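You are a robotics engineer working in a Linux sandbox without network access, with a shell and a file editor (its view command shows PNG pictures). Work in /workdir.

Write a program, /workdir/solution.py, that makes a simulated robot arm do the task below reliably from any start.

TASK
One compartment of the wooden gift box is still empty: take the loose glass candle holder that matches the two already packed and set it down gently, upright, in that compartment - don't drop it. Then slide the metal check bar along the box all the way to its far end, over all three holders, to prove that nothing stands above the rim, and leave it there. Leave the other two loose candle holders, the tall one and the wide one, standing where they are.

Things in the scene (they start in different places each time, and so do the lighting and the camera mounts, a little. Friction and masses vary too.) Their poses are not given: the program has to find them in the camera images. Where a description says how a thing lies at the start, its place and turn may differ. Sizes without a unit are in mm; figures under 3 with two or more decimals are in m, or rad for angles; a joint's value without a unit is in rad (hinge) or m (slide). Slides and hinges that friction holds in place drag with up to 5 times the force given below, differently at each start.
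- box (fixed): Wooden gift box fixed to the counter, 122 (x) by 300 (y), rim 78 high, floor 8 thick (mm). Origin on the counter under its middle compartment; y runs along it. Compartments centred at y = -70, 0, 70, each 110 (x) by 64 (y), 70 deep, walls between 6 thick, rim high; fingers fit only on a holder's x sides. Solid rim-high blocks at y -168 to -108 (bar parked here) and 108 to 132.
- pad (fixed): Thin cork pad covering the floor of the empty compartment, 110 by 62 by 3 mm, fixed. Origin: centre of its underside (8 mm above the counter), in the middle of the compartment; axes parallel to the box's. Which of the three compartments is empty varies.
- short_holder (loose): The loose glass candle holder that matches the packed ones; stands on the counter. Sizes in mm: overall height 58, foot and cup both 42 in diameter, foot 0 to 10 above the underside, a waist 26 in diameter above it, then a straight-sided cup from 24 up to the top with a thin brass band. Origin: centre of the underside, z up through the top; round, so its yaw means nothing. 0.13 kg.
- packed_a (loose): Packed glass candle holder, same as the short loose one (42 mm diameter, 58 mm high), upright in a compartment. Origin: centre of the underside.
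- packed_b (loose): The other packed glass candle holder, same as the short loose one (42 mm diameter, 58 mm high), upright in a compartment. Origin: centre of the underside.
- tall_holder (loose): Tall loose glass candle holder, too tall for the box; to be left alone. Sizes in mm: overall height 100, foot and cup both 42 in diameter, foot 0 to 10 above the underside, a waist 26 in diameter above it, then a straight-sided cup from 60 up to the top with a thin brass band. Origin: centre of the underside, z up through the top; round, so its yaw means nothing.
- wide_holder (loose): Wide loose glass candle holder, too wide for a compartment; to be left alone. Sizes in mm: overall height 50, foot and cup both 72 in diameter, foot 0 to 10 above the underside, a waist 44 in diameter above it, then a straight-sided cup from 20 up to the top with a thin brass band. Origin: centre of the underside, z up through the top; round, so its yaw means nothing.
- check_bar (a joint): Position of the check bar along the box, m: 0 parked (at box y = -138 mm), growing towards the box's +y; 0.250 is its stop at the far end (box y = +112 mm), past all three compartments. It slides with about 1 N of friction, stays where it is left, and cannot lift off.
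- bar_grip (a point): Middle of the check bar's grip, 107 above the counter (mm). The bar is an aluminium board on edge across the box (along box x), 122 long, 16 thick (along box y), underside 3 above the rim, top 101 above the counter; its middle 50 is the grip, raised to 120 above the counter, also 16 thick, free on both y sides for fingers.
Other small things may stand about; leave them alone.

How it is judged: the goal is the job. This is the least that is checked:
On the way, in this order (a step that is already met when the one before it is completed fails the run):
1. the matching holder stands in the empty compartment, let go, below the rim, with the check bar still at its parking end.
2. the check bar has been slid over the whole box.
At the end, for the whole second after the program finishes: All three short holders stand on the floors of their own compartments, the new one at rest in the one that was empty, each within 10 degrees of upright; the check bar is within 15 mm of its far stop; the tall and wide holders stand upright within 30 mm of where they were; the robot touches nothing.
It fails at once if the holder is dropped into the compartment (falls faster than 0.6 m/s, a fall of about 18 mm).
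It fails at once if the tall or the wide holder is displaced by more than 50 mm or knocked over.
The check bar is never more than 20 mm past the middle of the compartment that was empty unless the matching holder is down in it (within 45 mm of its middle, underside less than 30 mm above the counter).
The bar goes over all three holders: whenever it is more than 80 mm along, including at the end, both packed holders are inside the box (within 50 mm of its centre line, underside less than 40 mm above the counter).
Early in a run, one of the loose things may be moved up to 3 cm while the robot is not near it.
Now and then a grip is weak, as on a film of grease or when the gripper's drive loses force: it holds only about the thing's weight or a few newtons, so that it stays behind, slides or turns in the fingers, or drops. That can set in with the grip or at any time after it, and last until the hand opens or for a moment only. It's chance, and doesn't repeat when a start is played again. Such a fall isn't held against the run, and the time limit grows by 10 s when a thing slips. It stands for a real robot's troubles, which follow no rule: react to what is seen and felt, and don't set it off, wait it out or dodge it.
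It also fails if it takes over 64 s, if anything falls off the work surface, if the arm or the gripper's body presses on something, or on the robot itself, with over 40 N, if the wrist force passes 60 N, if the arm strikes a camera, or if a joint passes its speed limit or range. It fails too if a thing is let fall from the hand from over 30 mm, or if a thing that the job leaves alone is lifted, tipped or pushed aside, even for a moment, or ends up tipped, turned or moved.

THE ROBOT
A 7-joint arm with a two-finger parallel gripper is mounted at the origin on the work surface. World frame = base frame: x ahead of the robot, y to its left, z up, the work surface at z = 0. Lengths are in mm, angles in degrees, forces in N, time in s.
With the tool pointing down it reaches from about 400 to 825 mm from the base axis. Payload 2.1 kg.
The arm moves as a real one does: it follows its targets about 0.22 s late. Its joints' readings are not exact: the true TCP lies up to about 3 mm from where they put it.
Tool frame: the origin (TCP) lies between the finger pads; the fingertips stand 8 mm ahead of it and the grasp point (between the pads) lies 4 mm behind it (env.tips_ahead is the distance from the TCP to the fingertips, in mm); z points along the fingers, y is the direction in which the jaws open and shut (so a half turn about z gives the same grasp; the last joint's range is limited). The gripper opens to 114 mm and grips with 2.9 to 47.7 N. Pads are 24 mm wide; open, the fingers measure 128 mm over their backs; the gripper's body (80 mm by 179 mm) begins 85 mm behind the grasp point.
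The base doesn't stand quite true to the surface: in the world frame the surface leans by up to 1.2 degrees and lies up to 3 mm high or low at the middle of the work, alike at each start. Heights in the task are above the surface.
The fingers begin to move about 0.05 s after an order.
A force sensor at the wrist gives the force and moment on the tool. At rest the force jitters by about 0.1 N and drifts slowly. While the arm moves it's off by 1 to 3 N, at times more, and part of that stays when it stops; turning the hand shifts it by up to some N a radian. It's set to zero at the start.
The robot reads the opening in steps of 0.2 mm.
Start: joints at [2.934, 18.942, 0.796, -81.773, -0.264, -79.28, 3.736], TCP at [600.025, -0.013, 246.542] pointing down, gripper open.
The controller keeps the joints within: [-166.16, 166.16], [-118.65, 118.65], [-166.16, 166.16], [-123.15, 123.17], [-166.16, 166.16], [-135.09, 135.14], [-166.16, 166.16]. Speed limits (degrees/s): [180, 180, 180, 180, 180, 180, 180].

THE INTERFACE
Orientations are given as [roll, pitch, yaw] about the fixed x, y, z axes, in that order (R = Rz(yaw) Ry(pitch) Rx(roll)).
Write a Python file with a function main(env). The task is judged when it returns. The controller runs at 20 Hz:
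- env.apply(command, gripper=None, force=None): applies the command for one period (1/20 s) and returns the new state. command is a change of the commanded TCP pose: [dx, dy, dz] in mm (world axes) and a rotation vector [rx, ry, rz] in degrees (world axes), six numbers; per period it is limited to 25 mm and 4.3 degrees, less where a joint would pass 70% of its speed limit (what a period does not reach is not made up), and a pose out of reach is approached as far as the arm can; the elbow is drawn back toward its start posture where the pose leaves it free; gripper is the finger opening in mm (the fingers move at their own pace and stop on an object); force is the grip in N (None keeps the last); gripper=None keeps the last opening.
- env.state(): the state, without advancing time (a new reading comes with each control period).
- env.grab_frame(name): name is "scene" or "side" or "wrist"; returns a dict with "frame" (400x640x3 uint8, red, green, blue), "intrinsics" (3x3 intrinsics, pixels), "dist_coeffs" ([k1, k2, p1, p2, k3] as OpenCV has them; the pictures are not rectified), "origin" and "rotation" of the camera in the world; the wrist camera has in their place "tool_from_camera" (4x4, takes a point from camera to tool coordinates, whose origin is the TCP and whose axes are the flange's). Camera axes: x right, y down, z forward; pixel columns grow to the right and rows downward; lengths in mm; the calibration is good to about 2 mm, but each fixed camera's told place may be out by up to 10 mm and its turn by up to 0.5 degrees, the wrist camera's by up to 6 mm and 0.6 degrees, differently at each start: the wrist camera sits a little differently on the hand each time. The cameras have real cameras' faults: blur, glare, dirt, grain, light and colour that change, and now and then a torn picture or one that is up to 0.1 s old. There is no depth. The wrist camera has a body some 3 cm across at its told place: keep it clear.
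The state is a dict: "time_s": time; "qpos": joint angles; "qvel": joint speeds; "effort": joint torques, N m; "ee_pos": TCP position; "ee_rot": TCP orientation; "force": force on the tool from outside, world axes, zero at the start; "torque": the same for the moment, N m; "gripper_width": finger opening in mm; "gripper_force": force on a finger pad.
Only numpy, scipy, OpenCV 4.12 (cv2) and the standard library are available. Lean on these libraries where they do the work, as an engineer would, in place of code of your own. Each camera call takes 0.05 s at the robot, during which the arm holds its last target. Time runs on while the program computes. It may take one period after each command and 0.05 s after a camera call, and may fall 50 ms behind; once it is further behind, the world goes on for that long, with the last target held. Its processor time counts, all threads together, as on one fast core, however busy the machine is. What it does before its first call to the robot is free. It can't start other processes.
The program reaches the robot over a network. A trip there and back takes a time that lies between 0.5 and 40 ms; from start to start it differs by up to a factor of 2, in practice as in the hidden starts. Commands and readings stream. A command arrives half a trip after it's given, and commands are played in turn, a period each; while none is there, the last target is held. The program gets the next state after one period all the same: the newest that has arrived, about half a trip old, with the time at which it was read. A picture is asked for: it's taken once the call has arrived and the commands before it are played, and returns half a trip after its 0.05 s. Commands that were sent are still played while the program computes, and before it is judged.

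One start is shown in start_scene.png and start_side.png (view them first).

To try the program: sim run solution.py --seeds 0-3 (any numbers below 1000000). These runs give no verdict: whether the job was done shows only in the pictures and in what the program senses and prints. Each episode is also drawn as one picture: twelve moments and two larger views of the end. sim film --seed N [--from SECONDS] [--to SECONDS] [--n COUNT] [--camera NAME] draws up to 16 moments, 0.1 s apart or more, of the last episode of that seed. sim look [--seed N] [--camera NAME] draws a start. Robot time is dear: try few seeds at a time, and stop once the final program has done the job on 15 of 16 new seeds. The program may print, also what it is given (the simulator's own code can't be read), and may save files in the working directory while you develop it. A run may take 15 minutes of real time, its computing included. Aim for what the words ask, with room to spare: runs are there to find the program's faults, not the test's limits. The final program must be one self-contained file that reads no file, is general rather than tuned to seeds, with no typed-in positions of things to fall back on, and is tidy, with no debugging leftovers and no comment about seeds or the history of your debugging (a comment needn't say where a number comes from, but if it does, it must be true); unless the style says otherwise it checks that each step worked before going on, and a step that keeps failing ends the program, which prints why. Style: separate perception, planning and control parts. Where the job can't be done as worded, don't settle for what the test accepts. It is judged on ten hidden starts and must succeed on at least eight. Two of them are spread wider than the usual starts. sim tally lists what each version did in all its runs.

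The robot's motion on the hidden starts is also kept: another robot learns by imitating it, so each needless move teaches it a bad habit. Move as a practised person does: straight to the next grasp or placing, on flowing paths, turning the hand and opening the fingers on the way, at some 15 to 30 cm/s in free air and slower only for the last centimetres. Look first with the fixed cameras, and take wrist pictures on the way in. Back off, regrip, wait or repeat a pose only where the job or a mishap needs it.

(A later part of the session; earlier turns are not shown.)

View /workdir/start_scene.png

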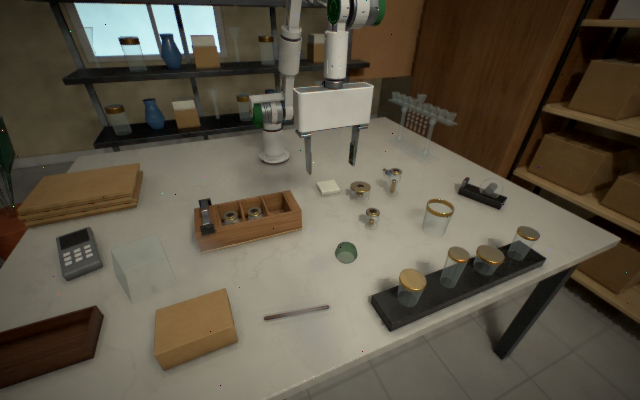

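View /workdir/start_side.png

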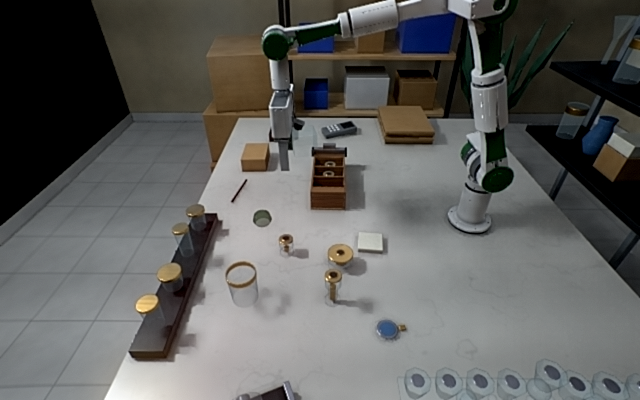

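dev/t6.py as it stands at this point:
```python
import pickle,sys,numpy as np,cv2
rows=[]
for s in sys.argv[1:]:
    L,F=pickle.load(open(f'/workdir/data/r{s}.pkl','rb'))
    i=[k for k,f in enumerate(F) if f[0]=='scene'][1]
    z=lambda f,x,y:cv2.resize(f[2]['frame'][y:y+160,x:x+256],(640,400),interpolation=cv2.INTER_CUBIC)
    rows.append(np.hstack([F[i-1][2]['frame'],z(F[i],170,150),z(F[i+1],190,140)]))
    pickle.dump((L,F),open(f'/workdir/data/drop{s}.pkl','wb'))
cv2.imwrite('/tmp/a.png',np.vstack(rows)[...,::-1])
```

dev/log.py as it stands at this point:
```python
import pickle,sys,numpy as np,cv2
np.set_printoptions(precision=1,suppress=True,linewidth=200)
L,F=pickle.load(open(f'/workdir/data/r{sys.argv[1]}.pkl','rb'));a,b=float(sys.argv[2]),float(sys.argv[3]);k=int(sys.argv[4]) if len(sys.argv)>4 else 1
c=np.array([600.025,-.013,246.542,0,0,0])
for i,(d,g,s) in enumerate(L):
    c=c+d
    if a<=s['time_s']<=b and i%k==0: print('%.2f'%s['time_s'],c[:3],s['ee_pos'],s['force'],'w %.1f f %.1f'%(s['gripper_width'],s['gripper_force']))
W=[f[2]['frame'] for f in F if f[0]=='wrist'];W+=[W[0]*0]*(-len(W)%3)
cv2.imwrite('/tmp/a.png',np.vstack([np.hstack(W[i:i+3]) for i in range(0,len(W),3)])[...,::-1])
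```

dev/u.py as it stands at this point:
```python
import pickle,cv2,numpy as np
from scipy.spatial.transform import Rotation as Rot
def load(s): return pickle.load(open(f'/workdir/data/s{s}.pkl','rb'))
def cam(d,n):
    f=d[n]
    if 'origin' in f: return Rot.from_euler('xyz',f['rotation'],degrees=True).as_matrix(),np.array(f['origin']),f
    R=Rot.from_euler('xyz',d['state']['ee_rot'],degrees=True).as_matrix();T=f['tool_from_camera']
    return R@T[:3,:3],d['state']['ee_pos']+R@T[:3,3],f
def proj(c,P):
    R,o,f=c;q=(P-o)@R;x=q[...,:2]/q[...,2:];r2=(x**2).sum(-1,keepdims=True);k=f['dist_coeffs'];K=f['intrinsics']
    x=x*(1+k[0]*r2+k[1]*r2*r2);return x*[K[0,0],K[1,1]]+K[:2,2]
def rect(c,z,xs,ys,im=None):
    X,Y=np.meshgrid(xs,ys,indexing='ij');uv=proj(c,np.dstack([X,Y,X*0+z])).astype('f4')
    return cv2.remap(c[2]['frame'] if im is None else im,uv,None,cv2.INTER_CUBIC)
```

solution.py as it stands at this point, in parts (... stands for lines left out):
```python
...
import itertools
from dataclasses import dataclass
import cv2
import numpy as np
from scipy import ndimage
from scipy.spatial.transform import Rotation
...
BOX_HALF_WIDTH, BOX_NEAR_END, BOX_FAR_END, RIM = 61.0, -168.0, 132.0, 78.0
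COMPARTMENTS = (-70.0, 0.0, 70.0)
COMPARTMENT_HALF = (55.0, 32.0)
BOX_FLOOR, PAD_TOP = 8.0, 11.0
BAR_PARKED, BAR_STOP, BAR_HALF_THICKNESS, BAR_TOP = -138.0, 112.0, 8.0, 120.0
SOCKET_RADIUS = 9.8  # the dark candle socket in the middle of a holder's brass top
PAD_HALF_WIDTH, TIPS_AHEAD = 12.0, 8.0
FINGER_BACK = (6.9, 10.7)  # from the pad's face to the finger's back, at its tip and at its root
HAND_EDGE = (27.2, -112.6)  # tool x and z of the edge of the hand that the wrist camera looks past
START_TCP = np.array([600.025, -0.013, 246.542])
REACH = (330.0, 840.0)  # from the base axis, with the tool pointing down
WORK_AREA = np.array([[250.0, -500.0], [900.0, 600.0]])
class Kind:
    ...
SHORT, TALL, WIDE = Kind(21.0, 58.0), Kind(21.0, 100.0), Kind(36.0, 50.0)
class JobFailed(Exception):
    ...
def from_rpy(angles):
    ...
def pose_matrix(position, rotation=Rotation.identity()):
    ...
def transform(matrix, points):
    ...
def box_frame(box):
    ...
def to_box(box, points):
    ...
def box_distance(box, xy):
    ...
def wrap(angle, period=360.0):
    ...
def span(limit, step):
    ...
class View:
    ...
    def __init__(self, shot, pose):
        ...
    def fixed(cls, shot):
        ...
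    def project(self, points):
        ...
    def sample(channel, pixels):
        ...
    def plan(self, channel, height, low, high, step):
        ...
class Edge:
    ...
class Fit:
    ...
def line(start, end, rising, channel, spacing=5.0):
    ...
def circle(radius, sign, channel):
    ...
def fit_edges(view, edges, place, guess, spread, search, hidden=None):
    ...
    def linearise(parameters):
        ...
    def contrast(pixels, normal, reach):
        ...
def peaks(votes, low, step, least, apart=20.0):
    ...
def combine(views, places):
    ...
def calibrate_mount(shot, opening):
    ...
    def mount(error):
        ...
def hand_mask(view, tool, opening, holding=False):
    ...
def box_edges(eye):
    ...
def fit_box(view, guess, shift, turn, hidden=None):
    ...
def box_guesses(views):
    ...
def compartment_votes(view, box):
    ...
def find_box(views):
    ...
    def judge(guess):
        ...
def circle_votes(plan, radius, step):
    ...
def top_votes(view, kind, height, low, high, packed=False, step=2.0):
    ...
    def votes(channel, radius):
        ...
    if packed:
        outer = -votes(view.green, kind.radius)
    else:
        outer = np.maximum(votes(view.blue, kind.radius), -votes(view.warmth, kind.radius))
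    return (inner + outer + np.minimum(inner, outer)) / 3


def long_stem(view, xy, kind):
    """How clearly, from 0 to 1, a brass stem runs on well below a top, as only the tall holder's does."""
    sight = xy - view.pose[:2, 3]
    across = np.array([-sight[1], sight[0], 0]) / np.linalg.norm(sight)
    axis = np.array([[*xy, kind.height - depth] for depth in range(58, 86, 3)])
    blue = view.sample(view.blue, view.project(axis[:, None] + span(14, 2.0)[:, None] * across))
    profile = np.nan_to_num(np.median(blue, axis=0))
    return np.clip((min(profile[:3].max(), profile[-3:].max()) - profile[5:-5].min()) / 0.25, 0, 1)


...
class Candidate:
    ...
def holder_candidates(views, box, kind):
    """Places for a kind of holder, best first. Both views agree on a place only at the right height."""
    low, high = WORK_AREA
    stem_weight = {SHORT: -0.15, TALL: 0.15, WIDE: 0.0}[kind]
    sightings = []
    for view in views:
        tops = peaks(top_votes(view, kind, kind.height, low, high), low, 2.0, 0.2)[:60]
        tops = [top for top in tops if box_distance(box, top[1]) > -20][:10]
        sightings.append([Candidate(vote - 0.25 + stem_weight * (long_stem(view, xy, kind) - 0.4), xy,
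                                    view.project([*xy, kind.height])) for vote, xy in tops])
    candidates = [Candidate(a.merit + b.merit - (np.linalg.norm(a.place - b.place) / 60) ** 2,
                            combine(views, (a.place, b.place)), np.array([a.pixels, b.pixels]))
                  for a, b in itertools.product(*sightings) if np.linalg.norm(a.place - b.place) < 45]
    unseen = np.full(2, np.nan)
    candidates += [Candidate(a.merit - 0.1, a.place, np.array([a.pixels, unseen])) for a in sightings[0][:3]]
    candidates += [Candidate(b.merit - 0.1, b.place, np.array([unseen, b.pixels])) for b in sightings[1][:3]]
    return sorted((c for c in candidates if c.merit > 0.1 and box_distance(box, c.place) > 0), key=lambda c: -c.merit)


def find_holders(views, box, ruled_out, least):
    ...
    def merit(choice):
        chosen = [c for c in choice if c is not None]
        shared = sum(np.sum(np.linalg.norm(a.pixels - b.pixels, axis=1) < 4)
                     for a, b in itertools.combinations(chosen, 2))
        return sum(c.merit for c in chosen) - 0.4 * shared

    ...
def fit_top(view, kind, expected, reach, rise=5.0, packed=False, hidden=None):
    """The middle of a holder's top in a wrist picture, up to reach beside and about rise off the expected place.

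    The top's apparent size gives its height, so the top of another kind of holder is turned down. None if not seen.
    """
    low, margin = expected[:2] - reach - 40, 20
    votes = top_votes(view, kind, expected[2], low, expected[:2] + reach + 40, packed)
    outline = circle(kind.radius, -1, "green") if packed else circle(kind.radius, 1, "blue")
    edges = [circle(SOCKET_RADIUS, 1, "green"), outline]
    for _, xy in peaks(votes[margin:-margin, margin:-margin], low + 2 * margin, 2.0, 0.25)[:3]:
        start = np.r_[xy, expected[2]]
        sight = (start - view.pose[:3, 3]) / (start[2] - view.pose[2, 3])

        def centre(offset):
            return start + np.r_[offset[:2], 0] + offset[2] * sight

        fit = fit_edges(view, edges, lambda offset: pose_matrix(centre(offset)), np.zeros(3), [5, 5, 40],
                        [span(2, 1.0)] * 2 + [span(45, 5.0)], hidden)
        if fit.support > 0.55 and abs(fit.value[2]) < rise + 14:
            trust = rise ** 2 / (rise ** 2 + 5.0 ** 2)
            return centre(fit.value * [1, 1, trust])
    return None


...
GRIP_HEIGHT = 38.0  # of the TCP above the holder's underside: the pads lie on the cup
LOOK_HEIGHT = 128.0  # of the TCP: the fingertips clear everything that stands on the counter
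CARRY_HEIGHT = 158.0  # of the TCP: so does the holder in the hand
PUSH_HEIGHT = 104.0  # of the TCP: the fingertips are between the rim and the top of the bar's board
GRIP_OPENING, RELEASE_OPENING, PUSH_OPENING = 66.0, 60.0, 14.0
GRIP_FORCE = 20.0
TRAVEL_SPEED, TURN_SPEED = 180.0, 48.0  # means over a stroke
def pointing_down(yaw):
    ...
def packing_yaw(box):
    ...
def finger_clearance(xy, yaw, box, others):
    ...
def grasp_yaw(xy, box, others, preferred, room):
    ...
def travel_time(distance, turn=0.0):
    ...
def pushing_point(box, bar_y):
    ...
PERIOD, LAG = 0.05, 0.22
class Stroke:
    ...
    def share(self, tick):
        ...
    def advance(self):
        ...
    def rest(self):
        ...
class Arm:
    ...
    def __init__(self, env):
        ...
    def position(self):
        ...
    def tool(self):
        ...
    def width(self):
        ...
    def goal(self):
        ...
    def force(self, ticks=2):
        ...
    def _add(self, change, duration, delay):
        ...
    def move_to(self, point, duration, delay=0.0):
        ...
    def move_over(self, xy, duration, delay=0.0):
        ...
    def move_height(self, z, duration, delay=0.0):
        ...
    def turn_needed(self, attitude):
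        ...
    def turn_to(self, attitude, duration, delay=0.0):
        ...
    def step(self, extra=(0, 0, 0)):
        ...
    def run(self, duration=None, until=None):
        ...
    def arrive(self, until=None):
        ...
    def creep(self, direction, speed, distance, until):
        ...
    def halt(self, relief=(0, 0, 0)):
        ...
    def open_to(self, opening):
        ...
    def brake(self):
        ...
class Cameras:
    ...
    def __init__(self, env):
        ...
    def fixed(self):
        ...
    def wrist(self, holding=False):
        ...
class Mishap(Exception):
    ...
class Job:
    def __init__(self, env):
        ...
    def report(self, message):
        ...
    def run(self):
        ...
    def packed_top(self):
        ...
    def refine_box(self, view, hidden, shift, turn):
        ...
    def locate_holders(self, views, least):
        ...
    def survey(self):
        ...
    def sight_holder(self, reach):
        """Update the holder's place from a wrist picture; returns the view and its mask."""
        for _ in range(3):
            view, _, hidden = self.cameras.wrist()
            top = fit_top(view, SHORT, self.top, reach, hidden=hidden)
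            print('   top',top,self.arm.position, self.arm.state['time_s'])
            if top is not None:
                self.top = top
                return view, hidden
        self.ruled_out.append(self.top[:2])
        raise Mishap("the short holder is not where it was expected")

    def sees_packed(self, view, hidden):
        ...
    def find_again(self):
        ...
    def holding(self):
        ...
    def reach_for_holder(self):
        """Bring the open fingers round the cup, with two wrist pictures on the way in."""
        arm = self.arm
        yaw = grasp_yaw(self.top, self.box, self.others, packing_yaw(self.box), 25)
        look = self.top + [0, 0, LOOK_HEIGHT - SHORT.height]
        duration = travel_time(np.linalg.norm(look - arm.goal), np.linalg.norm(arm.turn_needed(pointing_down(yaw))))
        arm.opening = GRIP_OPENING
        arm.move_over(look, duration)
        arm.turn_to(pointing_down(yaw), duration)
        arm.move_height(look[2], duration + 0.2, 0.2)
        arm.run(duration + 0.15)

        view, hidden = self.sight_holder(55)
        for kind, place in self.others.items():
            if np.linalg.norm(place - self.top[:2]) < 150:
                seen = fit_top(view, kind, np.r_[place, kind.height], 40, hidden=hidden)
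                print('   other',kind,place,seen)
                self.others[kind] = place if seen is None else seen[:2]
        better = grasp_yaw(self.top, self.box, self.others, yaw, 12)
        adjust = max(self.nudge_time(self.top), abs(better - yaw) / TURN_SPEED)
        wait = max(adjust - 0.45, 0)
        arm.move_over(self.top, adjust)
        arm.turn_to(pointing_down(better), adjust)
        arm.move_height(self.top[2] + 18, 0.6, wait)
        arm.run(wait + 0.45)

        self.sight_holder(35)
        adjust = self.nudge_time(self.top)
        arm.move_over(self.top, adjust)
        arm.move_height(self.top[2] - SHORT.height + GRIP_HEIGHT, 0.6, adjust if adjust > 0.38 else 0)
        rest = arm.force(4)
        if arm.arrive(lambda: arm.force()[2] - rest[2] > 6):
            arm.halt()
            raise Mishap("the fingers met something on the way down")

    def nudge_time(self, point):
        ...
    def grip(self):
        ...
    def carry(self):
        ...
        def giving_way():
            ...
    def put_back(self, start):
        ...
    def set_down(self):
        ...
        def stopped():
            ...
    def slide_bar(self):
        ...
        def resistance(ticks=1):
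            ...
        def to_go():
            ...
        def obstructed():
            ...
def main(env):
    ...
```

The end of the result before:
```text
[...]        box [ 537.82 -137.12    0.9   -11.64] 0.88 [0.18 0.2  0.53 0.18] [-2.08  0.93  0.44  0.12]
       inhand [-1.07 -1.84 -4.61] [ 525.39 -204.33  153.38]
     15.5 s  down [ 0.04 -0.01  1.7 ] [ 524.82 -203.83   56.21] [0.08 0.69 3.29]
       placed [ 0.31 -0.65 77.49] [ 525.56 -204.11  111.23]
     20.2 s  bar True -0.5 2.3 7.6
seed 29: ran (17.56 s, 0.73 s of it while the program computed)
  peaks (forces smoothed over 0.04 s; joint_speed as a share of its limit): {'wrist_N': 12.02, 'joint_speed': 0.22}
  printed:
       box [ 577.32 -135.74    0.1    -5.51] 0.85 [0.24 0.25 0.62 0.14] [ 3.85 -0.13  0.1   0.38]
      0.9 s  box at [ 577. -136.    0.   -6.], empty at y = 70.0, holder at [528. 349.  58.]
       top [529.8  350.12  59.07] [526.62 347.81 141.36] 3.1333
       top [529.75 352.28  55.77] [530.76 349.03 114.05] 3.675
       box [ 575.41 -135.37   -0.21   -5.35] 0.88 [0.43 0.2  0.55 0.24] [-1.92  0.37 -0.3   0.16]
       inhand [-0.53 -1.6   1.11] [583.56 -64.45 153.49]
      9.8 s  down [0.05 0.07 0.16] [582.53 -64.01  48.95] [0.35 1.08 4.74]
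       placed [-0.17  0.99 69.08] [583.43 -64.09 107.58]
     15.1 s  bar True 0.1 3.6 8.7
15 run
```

```bash
cd /workdir; cat > dev/t7.py <<'E'
import sys;sys.path.insert(0,'/workdir')
from solution import *
import pickle
np.set_printoptions(precision=1,suppress=True,linewidth=200)
rows=[]
for s in sys.argv[1:]:
    L,F=pickle.load(open(f'/workdir/data/r{s}.pkl','rb'))
    V=[View.fixed(f[2]) for f in F[:2]];box,_=find_box(V)
    for k in(SHORT,TALL,WIDE): print(k,[(round(c.merit,2),c.place,np.isfinite(c.pixels[:,0]).astype(int)) for c in holder_candidates(V,box,k)[:4]])
    low,high=np.array([300,-100.]),np.array([800,520.]);row=[]
    for v,f in zip(V,F):
        im=v.plan(cv2.undistort(f[2]['frame'],v.intrinsics,f[2]['dist_coeffs']),58,low,high,1)
        for a,p in peaks(top_votes(v,SHORT,58,low,high),low,2,.25)[:8]: cv2.putText(im,'%.2f'%a,(int(p[1]-low[1])+20,int(p[0]-low[0])),0,.5,(255,0,0),1)
        row.append(im)
    row.append(cv2.copyMakeBorder(F[3][2]['frame'],0,101,0,0,0));rows.append(np.hstack(row))
cv2.imwrite('/tmp/a.png',np.vstack(rows)[...,::-1])
E
python dev/t7.py 28 14
```

View /tmp/a.png

```text
Kind(radius=21.0, height=58.0) [(np.float64(0.67), array([554.9, 282.4]), array([1, 1])), (np.float32(0.35), array([370., 244.]), array([0, 1])), (np.float32(0.33), array([556., 300.]), array([0, 1])), (np.float32(0.32), array([728., 550.]), array([1, 0]))]
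Kind(radius=21.0, height=100.0) [(np.float64(1.09), array([603.5, 243.7]), array([1, 1])), (np.float64(0.49), array([543.8, 313.9]), array([1, 1])), (np.float32(0.46), array([602., 242.]), array([0, 1])), (np.float32(0.44), array([608., 242.]), array([1, 0]))]
Kind(radius=36.0, height=50.0) [(np.float64(1.02), array([459.5, 370.6]), array([1, 1])), (np.float64(0.52), array([553. , 288.9]), array([1, 1])), (np.float32(0.46), array([458., 370.]), array([0, 1])), (np.float64(0.4), array([551.4, 297.6]), array([1, 1]))]
Kind(radius=21.0, height=58.0) [(np.float64(0.85), array([537.4, 280.4]), array([1, 1])), (np.float64(0.68), array([546.8, 278.9]), array([1, 1])), (np.float32(0.45), array([542., 286.]), array([0, 1])), (np.float32(0.44), array([614., 568.]), array([1, 0]))]
Kind(radius=21.0, height=100.0) [(np.float64(1.0), array([619.4, 221.2]), array([1, 1])), (np.float64(0.82), array([538.5, 322.6]), array([1, 1])), (np.float32(0.43), array([622., 224.]), array([0, 1])), (np.float32(0.41), array([612., 224.]), array([1, 0]))]
Kind(radius=36.0, height=50.0) [(np.float64(0.96), array([492.9, 372.9]), array([1, 1])), (np.float64(0.56), array([543.7, 283.8]), array([1, 1])), (np.float32(0.49), array([496., 374.]), array([0, 1])), (np.float32(0.32), array([484., 378.]), array([1, 0]))]
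```

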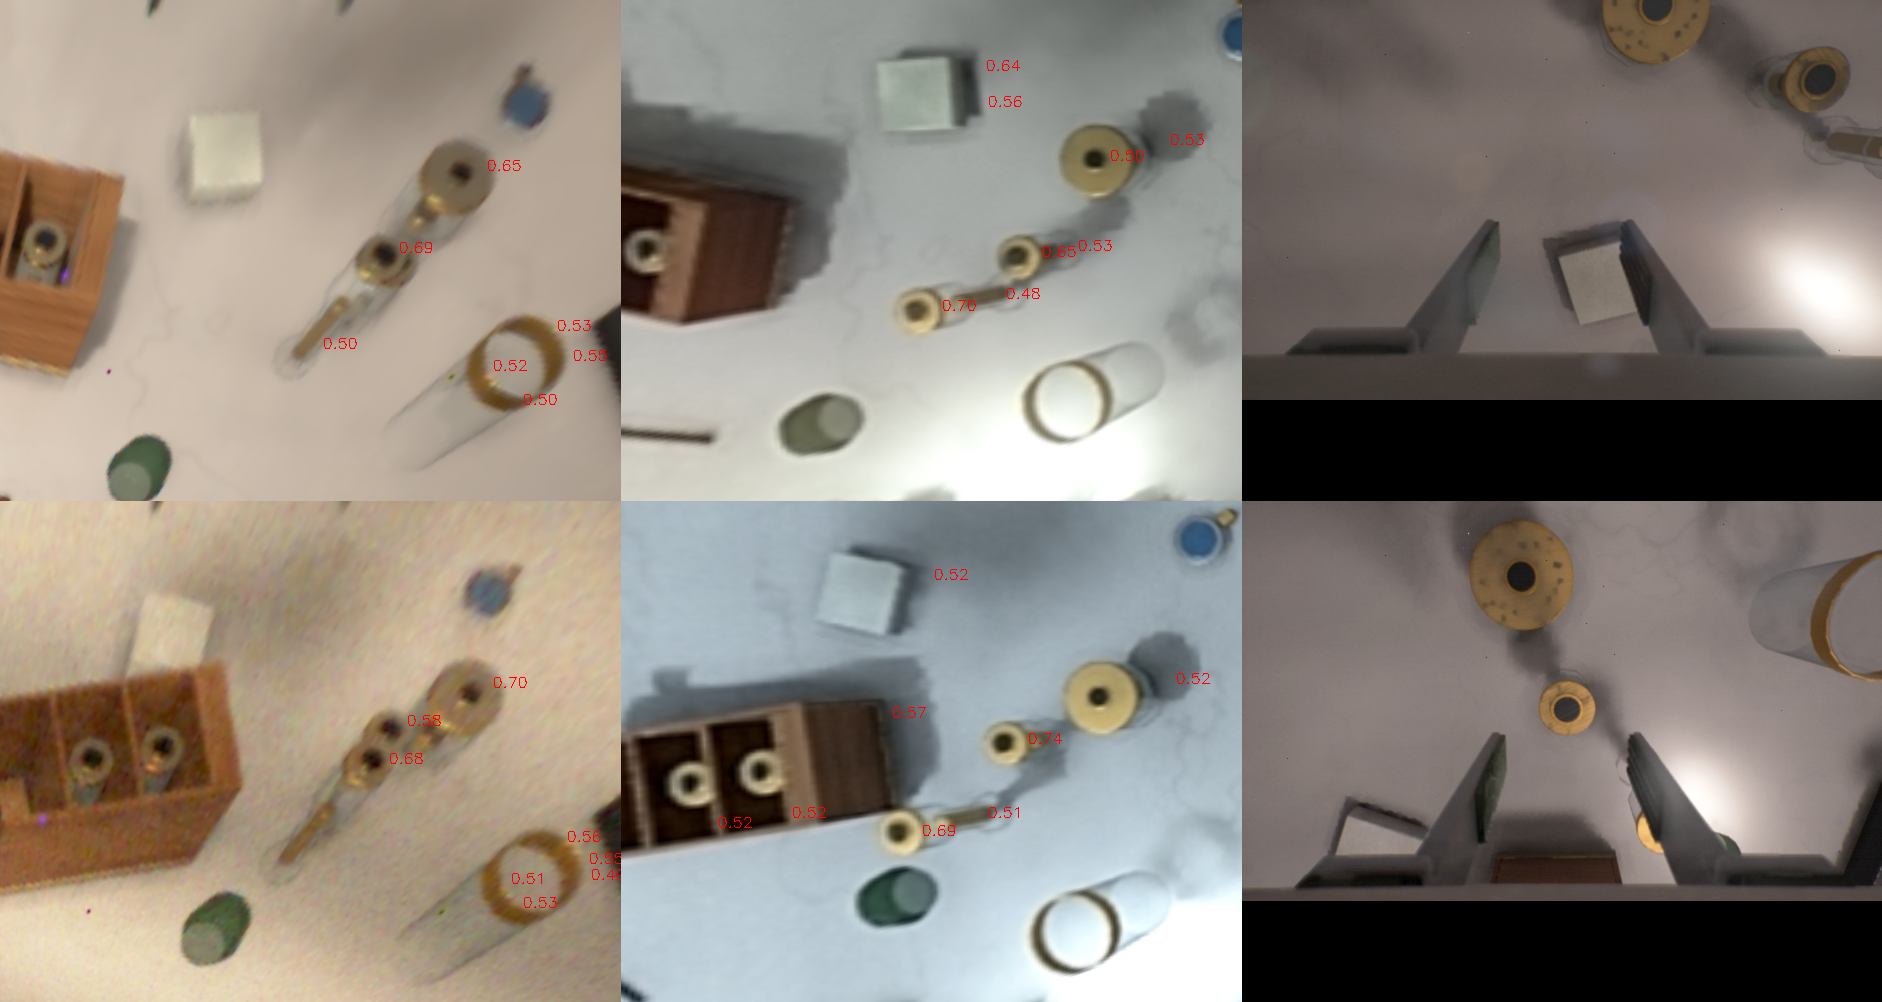

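```bash
cd /workdir; python - <<'E'
s=open('solution.py').read()
def rep(a,b):
    global s
    assert s.count(a)==1,a
    s=s.replace(a,b)
rep('''def long_stem(''','''def brassiness(view, xy, kind):
    """How clearly, from 0 to 1, a top is warmer in colour than the counter round it, as a shadow is not."""
    rings = [circle(radius, 1, "warmth").points + [*xy, kind.height] for radius in (kind.radius - 6, kind.radius + 20)]
    disc, surround = np.nan_to_num(view.sample(view.warmth, view.project(rings)))
    return np.clip((np.percentile(disc, 30) - np.percentile(surround, 30)) / 0.15, 0, 1)


def long_stem(''')
rep('''    sightings = []
    for view in views:
        tops = peaks(top_votes(view, kind, kind.height, low, high), low, 2.0, 0.2)[:60]
        tops = [top for top in tops if box_distance(box, top[1]) > -20][:10]
        sightings.append([Candidate(vote - 0.25 + stem_weight * (long_stem(view, xy, kind) - 0.4), xy,
                                    view.project([*xy, kind.height])) for vote, xy in tops])
''','''
    def sighting(view, vote, xy):
        merit = vote - 0.55 + 0.3 * brassiness(view, xy, kind) + stem_weight * (long_stem(view, xy, kind) - 0.4)
        return Candidate(merit, xy, view.project([*xy, kind.height]))

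    sightings = []
    for view in views:
        tops = peaks(top_votes(view, kind, kind.height, low, high), low, 2.0, 0.2)[:60]
        tops = [top for top in tops if box_distance(box, top[1]) > -20][:16]
        sightings.append(sorted((sighting(view, *top) for top in tops), key=lambda c: -c.merit))
''')
rep('''        shared = sum(np.sum(np.linalg.norm(a.pixels - b.pixels, axis=1) < 4)
                     for a, b in itertools.combinations(chosen, 2))
        return sum(c.merit for c in chosen) - 0.4 * shared
''','''        total = sum(c.merit for c in chosen)
        for a, b in itertools.combinations(chosen, 2):
            shared = np.linalg.norm(a.pixels - b.pixels, axis=1) < 4
            if shared.any():  # one may hide the other, provided the other view shows them apart
                total -= 0.25 if (np.linalg.norm(a.pixels - b.pixels, axis=1) >= 4).any() else 1.0
        return total
''')
rep('''            trust = rise ** 2 / (rise ** 2 + 5.0 ** 2)
            return centre(fit.value * [1, 1, trust])
''','''            trust = rise ** 2 / (rise ** 2 + 6.0 ** 2)
            return np.r_[centre(fit.value * [1, 1, max(trust, 0.75)])[:2], start[2] + trust * fit.value[2]]
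''')
rep('''        adjust = max(self.nudge_time(self.top), abs(better - yaw) / TURN_SPEED)
        wait = max(adjust - 0.45, 0)
        arm.move_over(self.top, adjust)
        arm.turn_to(pointing_down(better), adjust)
        arm.move_height(self.top[2] + 18, 0.6, wait)
        arm.run(wait + 0.45)
''','''        adjust = max(self.nudge_time(self.top), abs(better - yaw) / TURN_SPEED)
        sink = max(0.6, 1.3 * adjust + 0.15)
        arm.move_over(self.top, adjust)
        arm.turn_to(pointing_down(better), adjust)
        arm.move_height(self.top[2] + 18, 0.6 + (sink - 0.6) / 2, (sink - 0.6) / 2)
        arm.run(sink - 0.15)
''')
rep('fit_top(view, SHORT, self.top, reach, hidden=hidden)','fit_top(view, SHORT, self.top, reach, 3, hidden=hidden)')
open('solution.py','w').write(s)
E
cat > dev/t8.py <<'E'
import sys;sys.path.insert(0,'/workdir')
from solution import *
import pickle,glob,time
np.set_printoptions(precision=0,suppress=True,linewidth=200)
for s in range(30):
  sets=[]
  if s<24: d=pickle.load(open(f'/workdir/data/s{s}.pkl','rb'));sets+=[(d['scene'],d['side']),(d['scene2'],d['side2'])]
  L,F=pickle.load(open(f'/workdir/data/r{s}.pkl','rb'));sets.append((F[0][2],F[1][2]));o=[]
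  for fs in sets:
    V=[View.fixed(f) for f in fs];box,e=find_box(V);H=find_holders(V,box,[],.25);C=holder_candidates(V,box,SHORT)
    me=max(c.merit for c in C if np.linalg.norm(c.place-H[SHORT])<20);al=max([c.merit for c in C if np.linalg.norm(c.place-H[SHORT])>40]+[0])
    o.append(f'{e:.0f} {H[SHORT]} {len(H)} {me:.2f}/{al:.2f}')
  weak=[round(x[2]['ee_pos'][2]) for x in L if x[1]==0 and abs(x[2]['gripper_width']-41.7)<.6 and x[2]['gripper_force']<14 and x[2]['ee_pos'][2]>70]
  print(s,' | '.join(o),weak)
E
OMP_NUM_THREADS=1 python dev/t8.py
```

```text
0 0 [660. 115.] 3 0.95/0.33 | 0 [660. 114.] 3 0.93/0.35 | 0 [660. 115.] 3 0.95/0.33 []
1 70 [549. 420.] 3 1.07/0.27 | 70 [549. 420.] 3 1.06/0.27 | 70 [549. 420.] 3 1.07/0.27 []
2 -70 [514. 454.] 3 1.05/0.60 | -70 [514. 454.] 3 1.05/0.59 | -70 [514. 454.] 3 1.05/0.60 []
3 -70 [371. 273.] 3 1.10/0.44 | -70 [371. 272.] 3 1.11/0.43 | -70 [371. 273.] 3 1.10/0.44 []
4 70 [525.  98.] 3 1.15/0.41 | 70 [525.  98.] 3 1.15/0.41 | 70 [525.  98.] 3 1.15/0.41 []
5 0 [664. 191.] 3 1.13/0.30 | 0 [664. 191.] 3 1.09/0.42 | 0 [664. 191.] 3 1.13/0.30 []
6 -70 [486. 309.] 3 1.15/0.37 | -70 [486. 309.] 3 1.16/0.37 | -70 [486. 309.] 3 1.15/0.37 []
7 -70 [478. 138.] 3 1.04/0.74 | -70 [478. 138.] 3 1.04/0.74 | -70 [478. 138.] 3 1.04/0.74 []
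8 -70 [594. 251.] 3 0.98/0.36 | -70 [594. 251.] 3 0.98/0.36 | -70 [594. 251.] 3 0.98/0.36 []
9 0 [521. 298.] 3 0.85/0.48 | 0 [521. 298.] 3 0.86/0.48 | 0 [521. 298.] 3 0.85/0.48 []
10 -70 [372. 311.] 3 0.90/0.58 | -70 [372. 312.] 3 0.90/0.27 | -70 [372. 311.] 3 0.90/0.58 []
11 70 [517. 106.] 3 1.18/0.38 | 70 [517. 106.] 3 1.19/0.38 | 70 [517. 106.] 3 1.18/0.38 []
12 70 [420. 143.] 3 0.83/0.31 | 70 [421. 143.] 3 0.93/0.31 | 70 [420. 143.] 3 0.83/0.31 []
13 0 [614. 247.] 3 1.07/0.69 | 0 [614. 248.] 3 1.06/0.68 | 0 [614. 247.] 3 1.07/0.69 []
14 -70 [537. 280.] 3 0.76/0.44 | -70 [538. 281.] 3 0.87/0.37 | -70 [537. 280.] 3 0.76/0.44 []
15 0 [606. 188.] 3 0.49/0.38 | 0 [606. 188.] 3 0.49/0.37 | 0 [606. 188.] 3 0.49/0.38 []
16 70 [560. 377.] 3 0.94/0.32 | 70 [560. 377.] 3 0.95/0.65 | 70 [560. 377.] 3 0.94/0.32 []
17 70 [641. 208.] 3 0.93/0.39 | 70 [641. 209.] 3 0.95/0.40 | 70 [641. 208.] 3 0.93/0.39 []
18 70 [512. 290.] 3 0.87/0.32 | 70 [512. 290.] 3 0.87/0.33 | 70 [512. 290.] 3 0.87/0.32 []
19 70 [580. 223.] 3 0.82/0.37 | 70 [580. 223.] 3 0.82/0.36 | 70 [580. 223.] 3 0.82/0.37 []
20 -70 [555.  99.] 3 1.17/0.40 | -70 [555.  99.] 3 1.17/0.40 | -70 [555.  99.] 3 1.17/0.40 []
21 -70 [477. 142.] 3 0.76/0.17 | -70 [477. 142.] 3 0.73/0.17 | -70 [477. 142.] 3 0.76/0.17 []
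22 0 [566. 295.] 3 1.09/0.33 | 0 [566. 295.] 3 1.09/0.33 | 0 [566. 295.] 3 1.09/0.33 []
23 70 [438. 350.] 3 1.02/0.34 | 70 [439. 351.] 3 1.07/0.35 | 70 [438. 350.] 3 1.02/0.34 []
24 0 [495. 266.] 3 1.22/0.36 []
25 -70 [677. 211.] 3 0.83/0.35 []
26 70 [525. 455.] 3 1.13/0.44 []
27 70 [472. 341.] 3 0.97/0.37 []
28 -70 [555. 282.] 3 0.61/0.30 []
29 70 [528. 349.] 3 0.79/0.35 []
```

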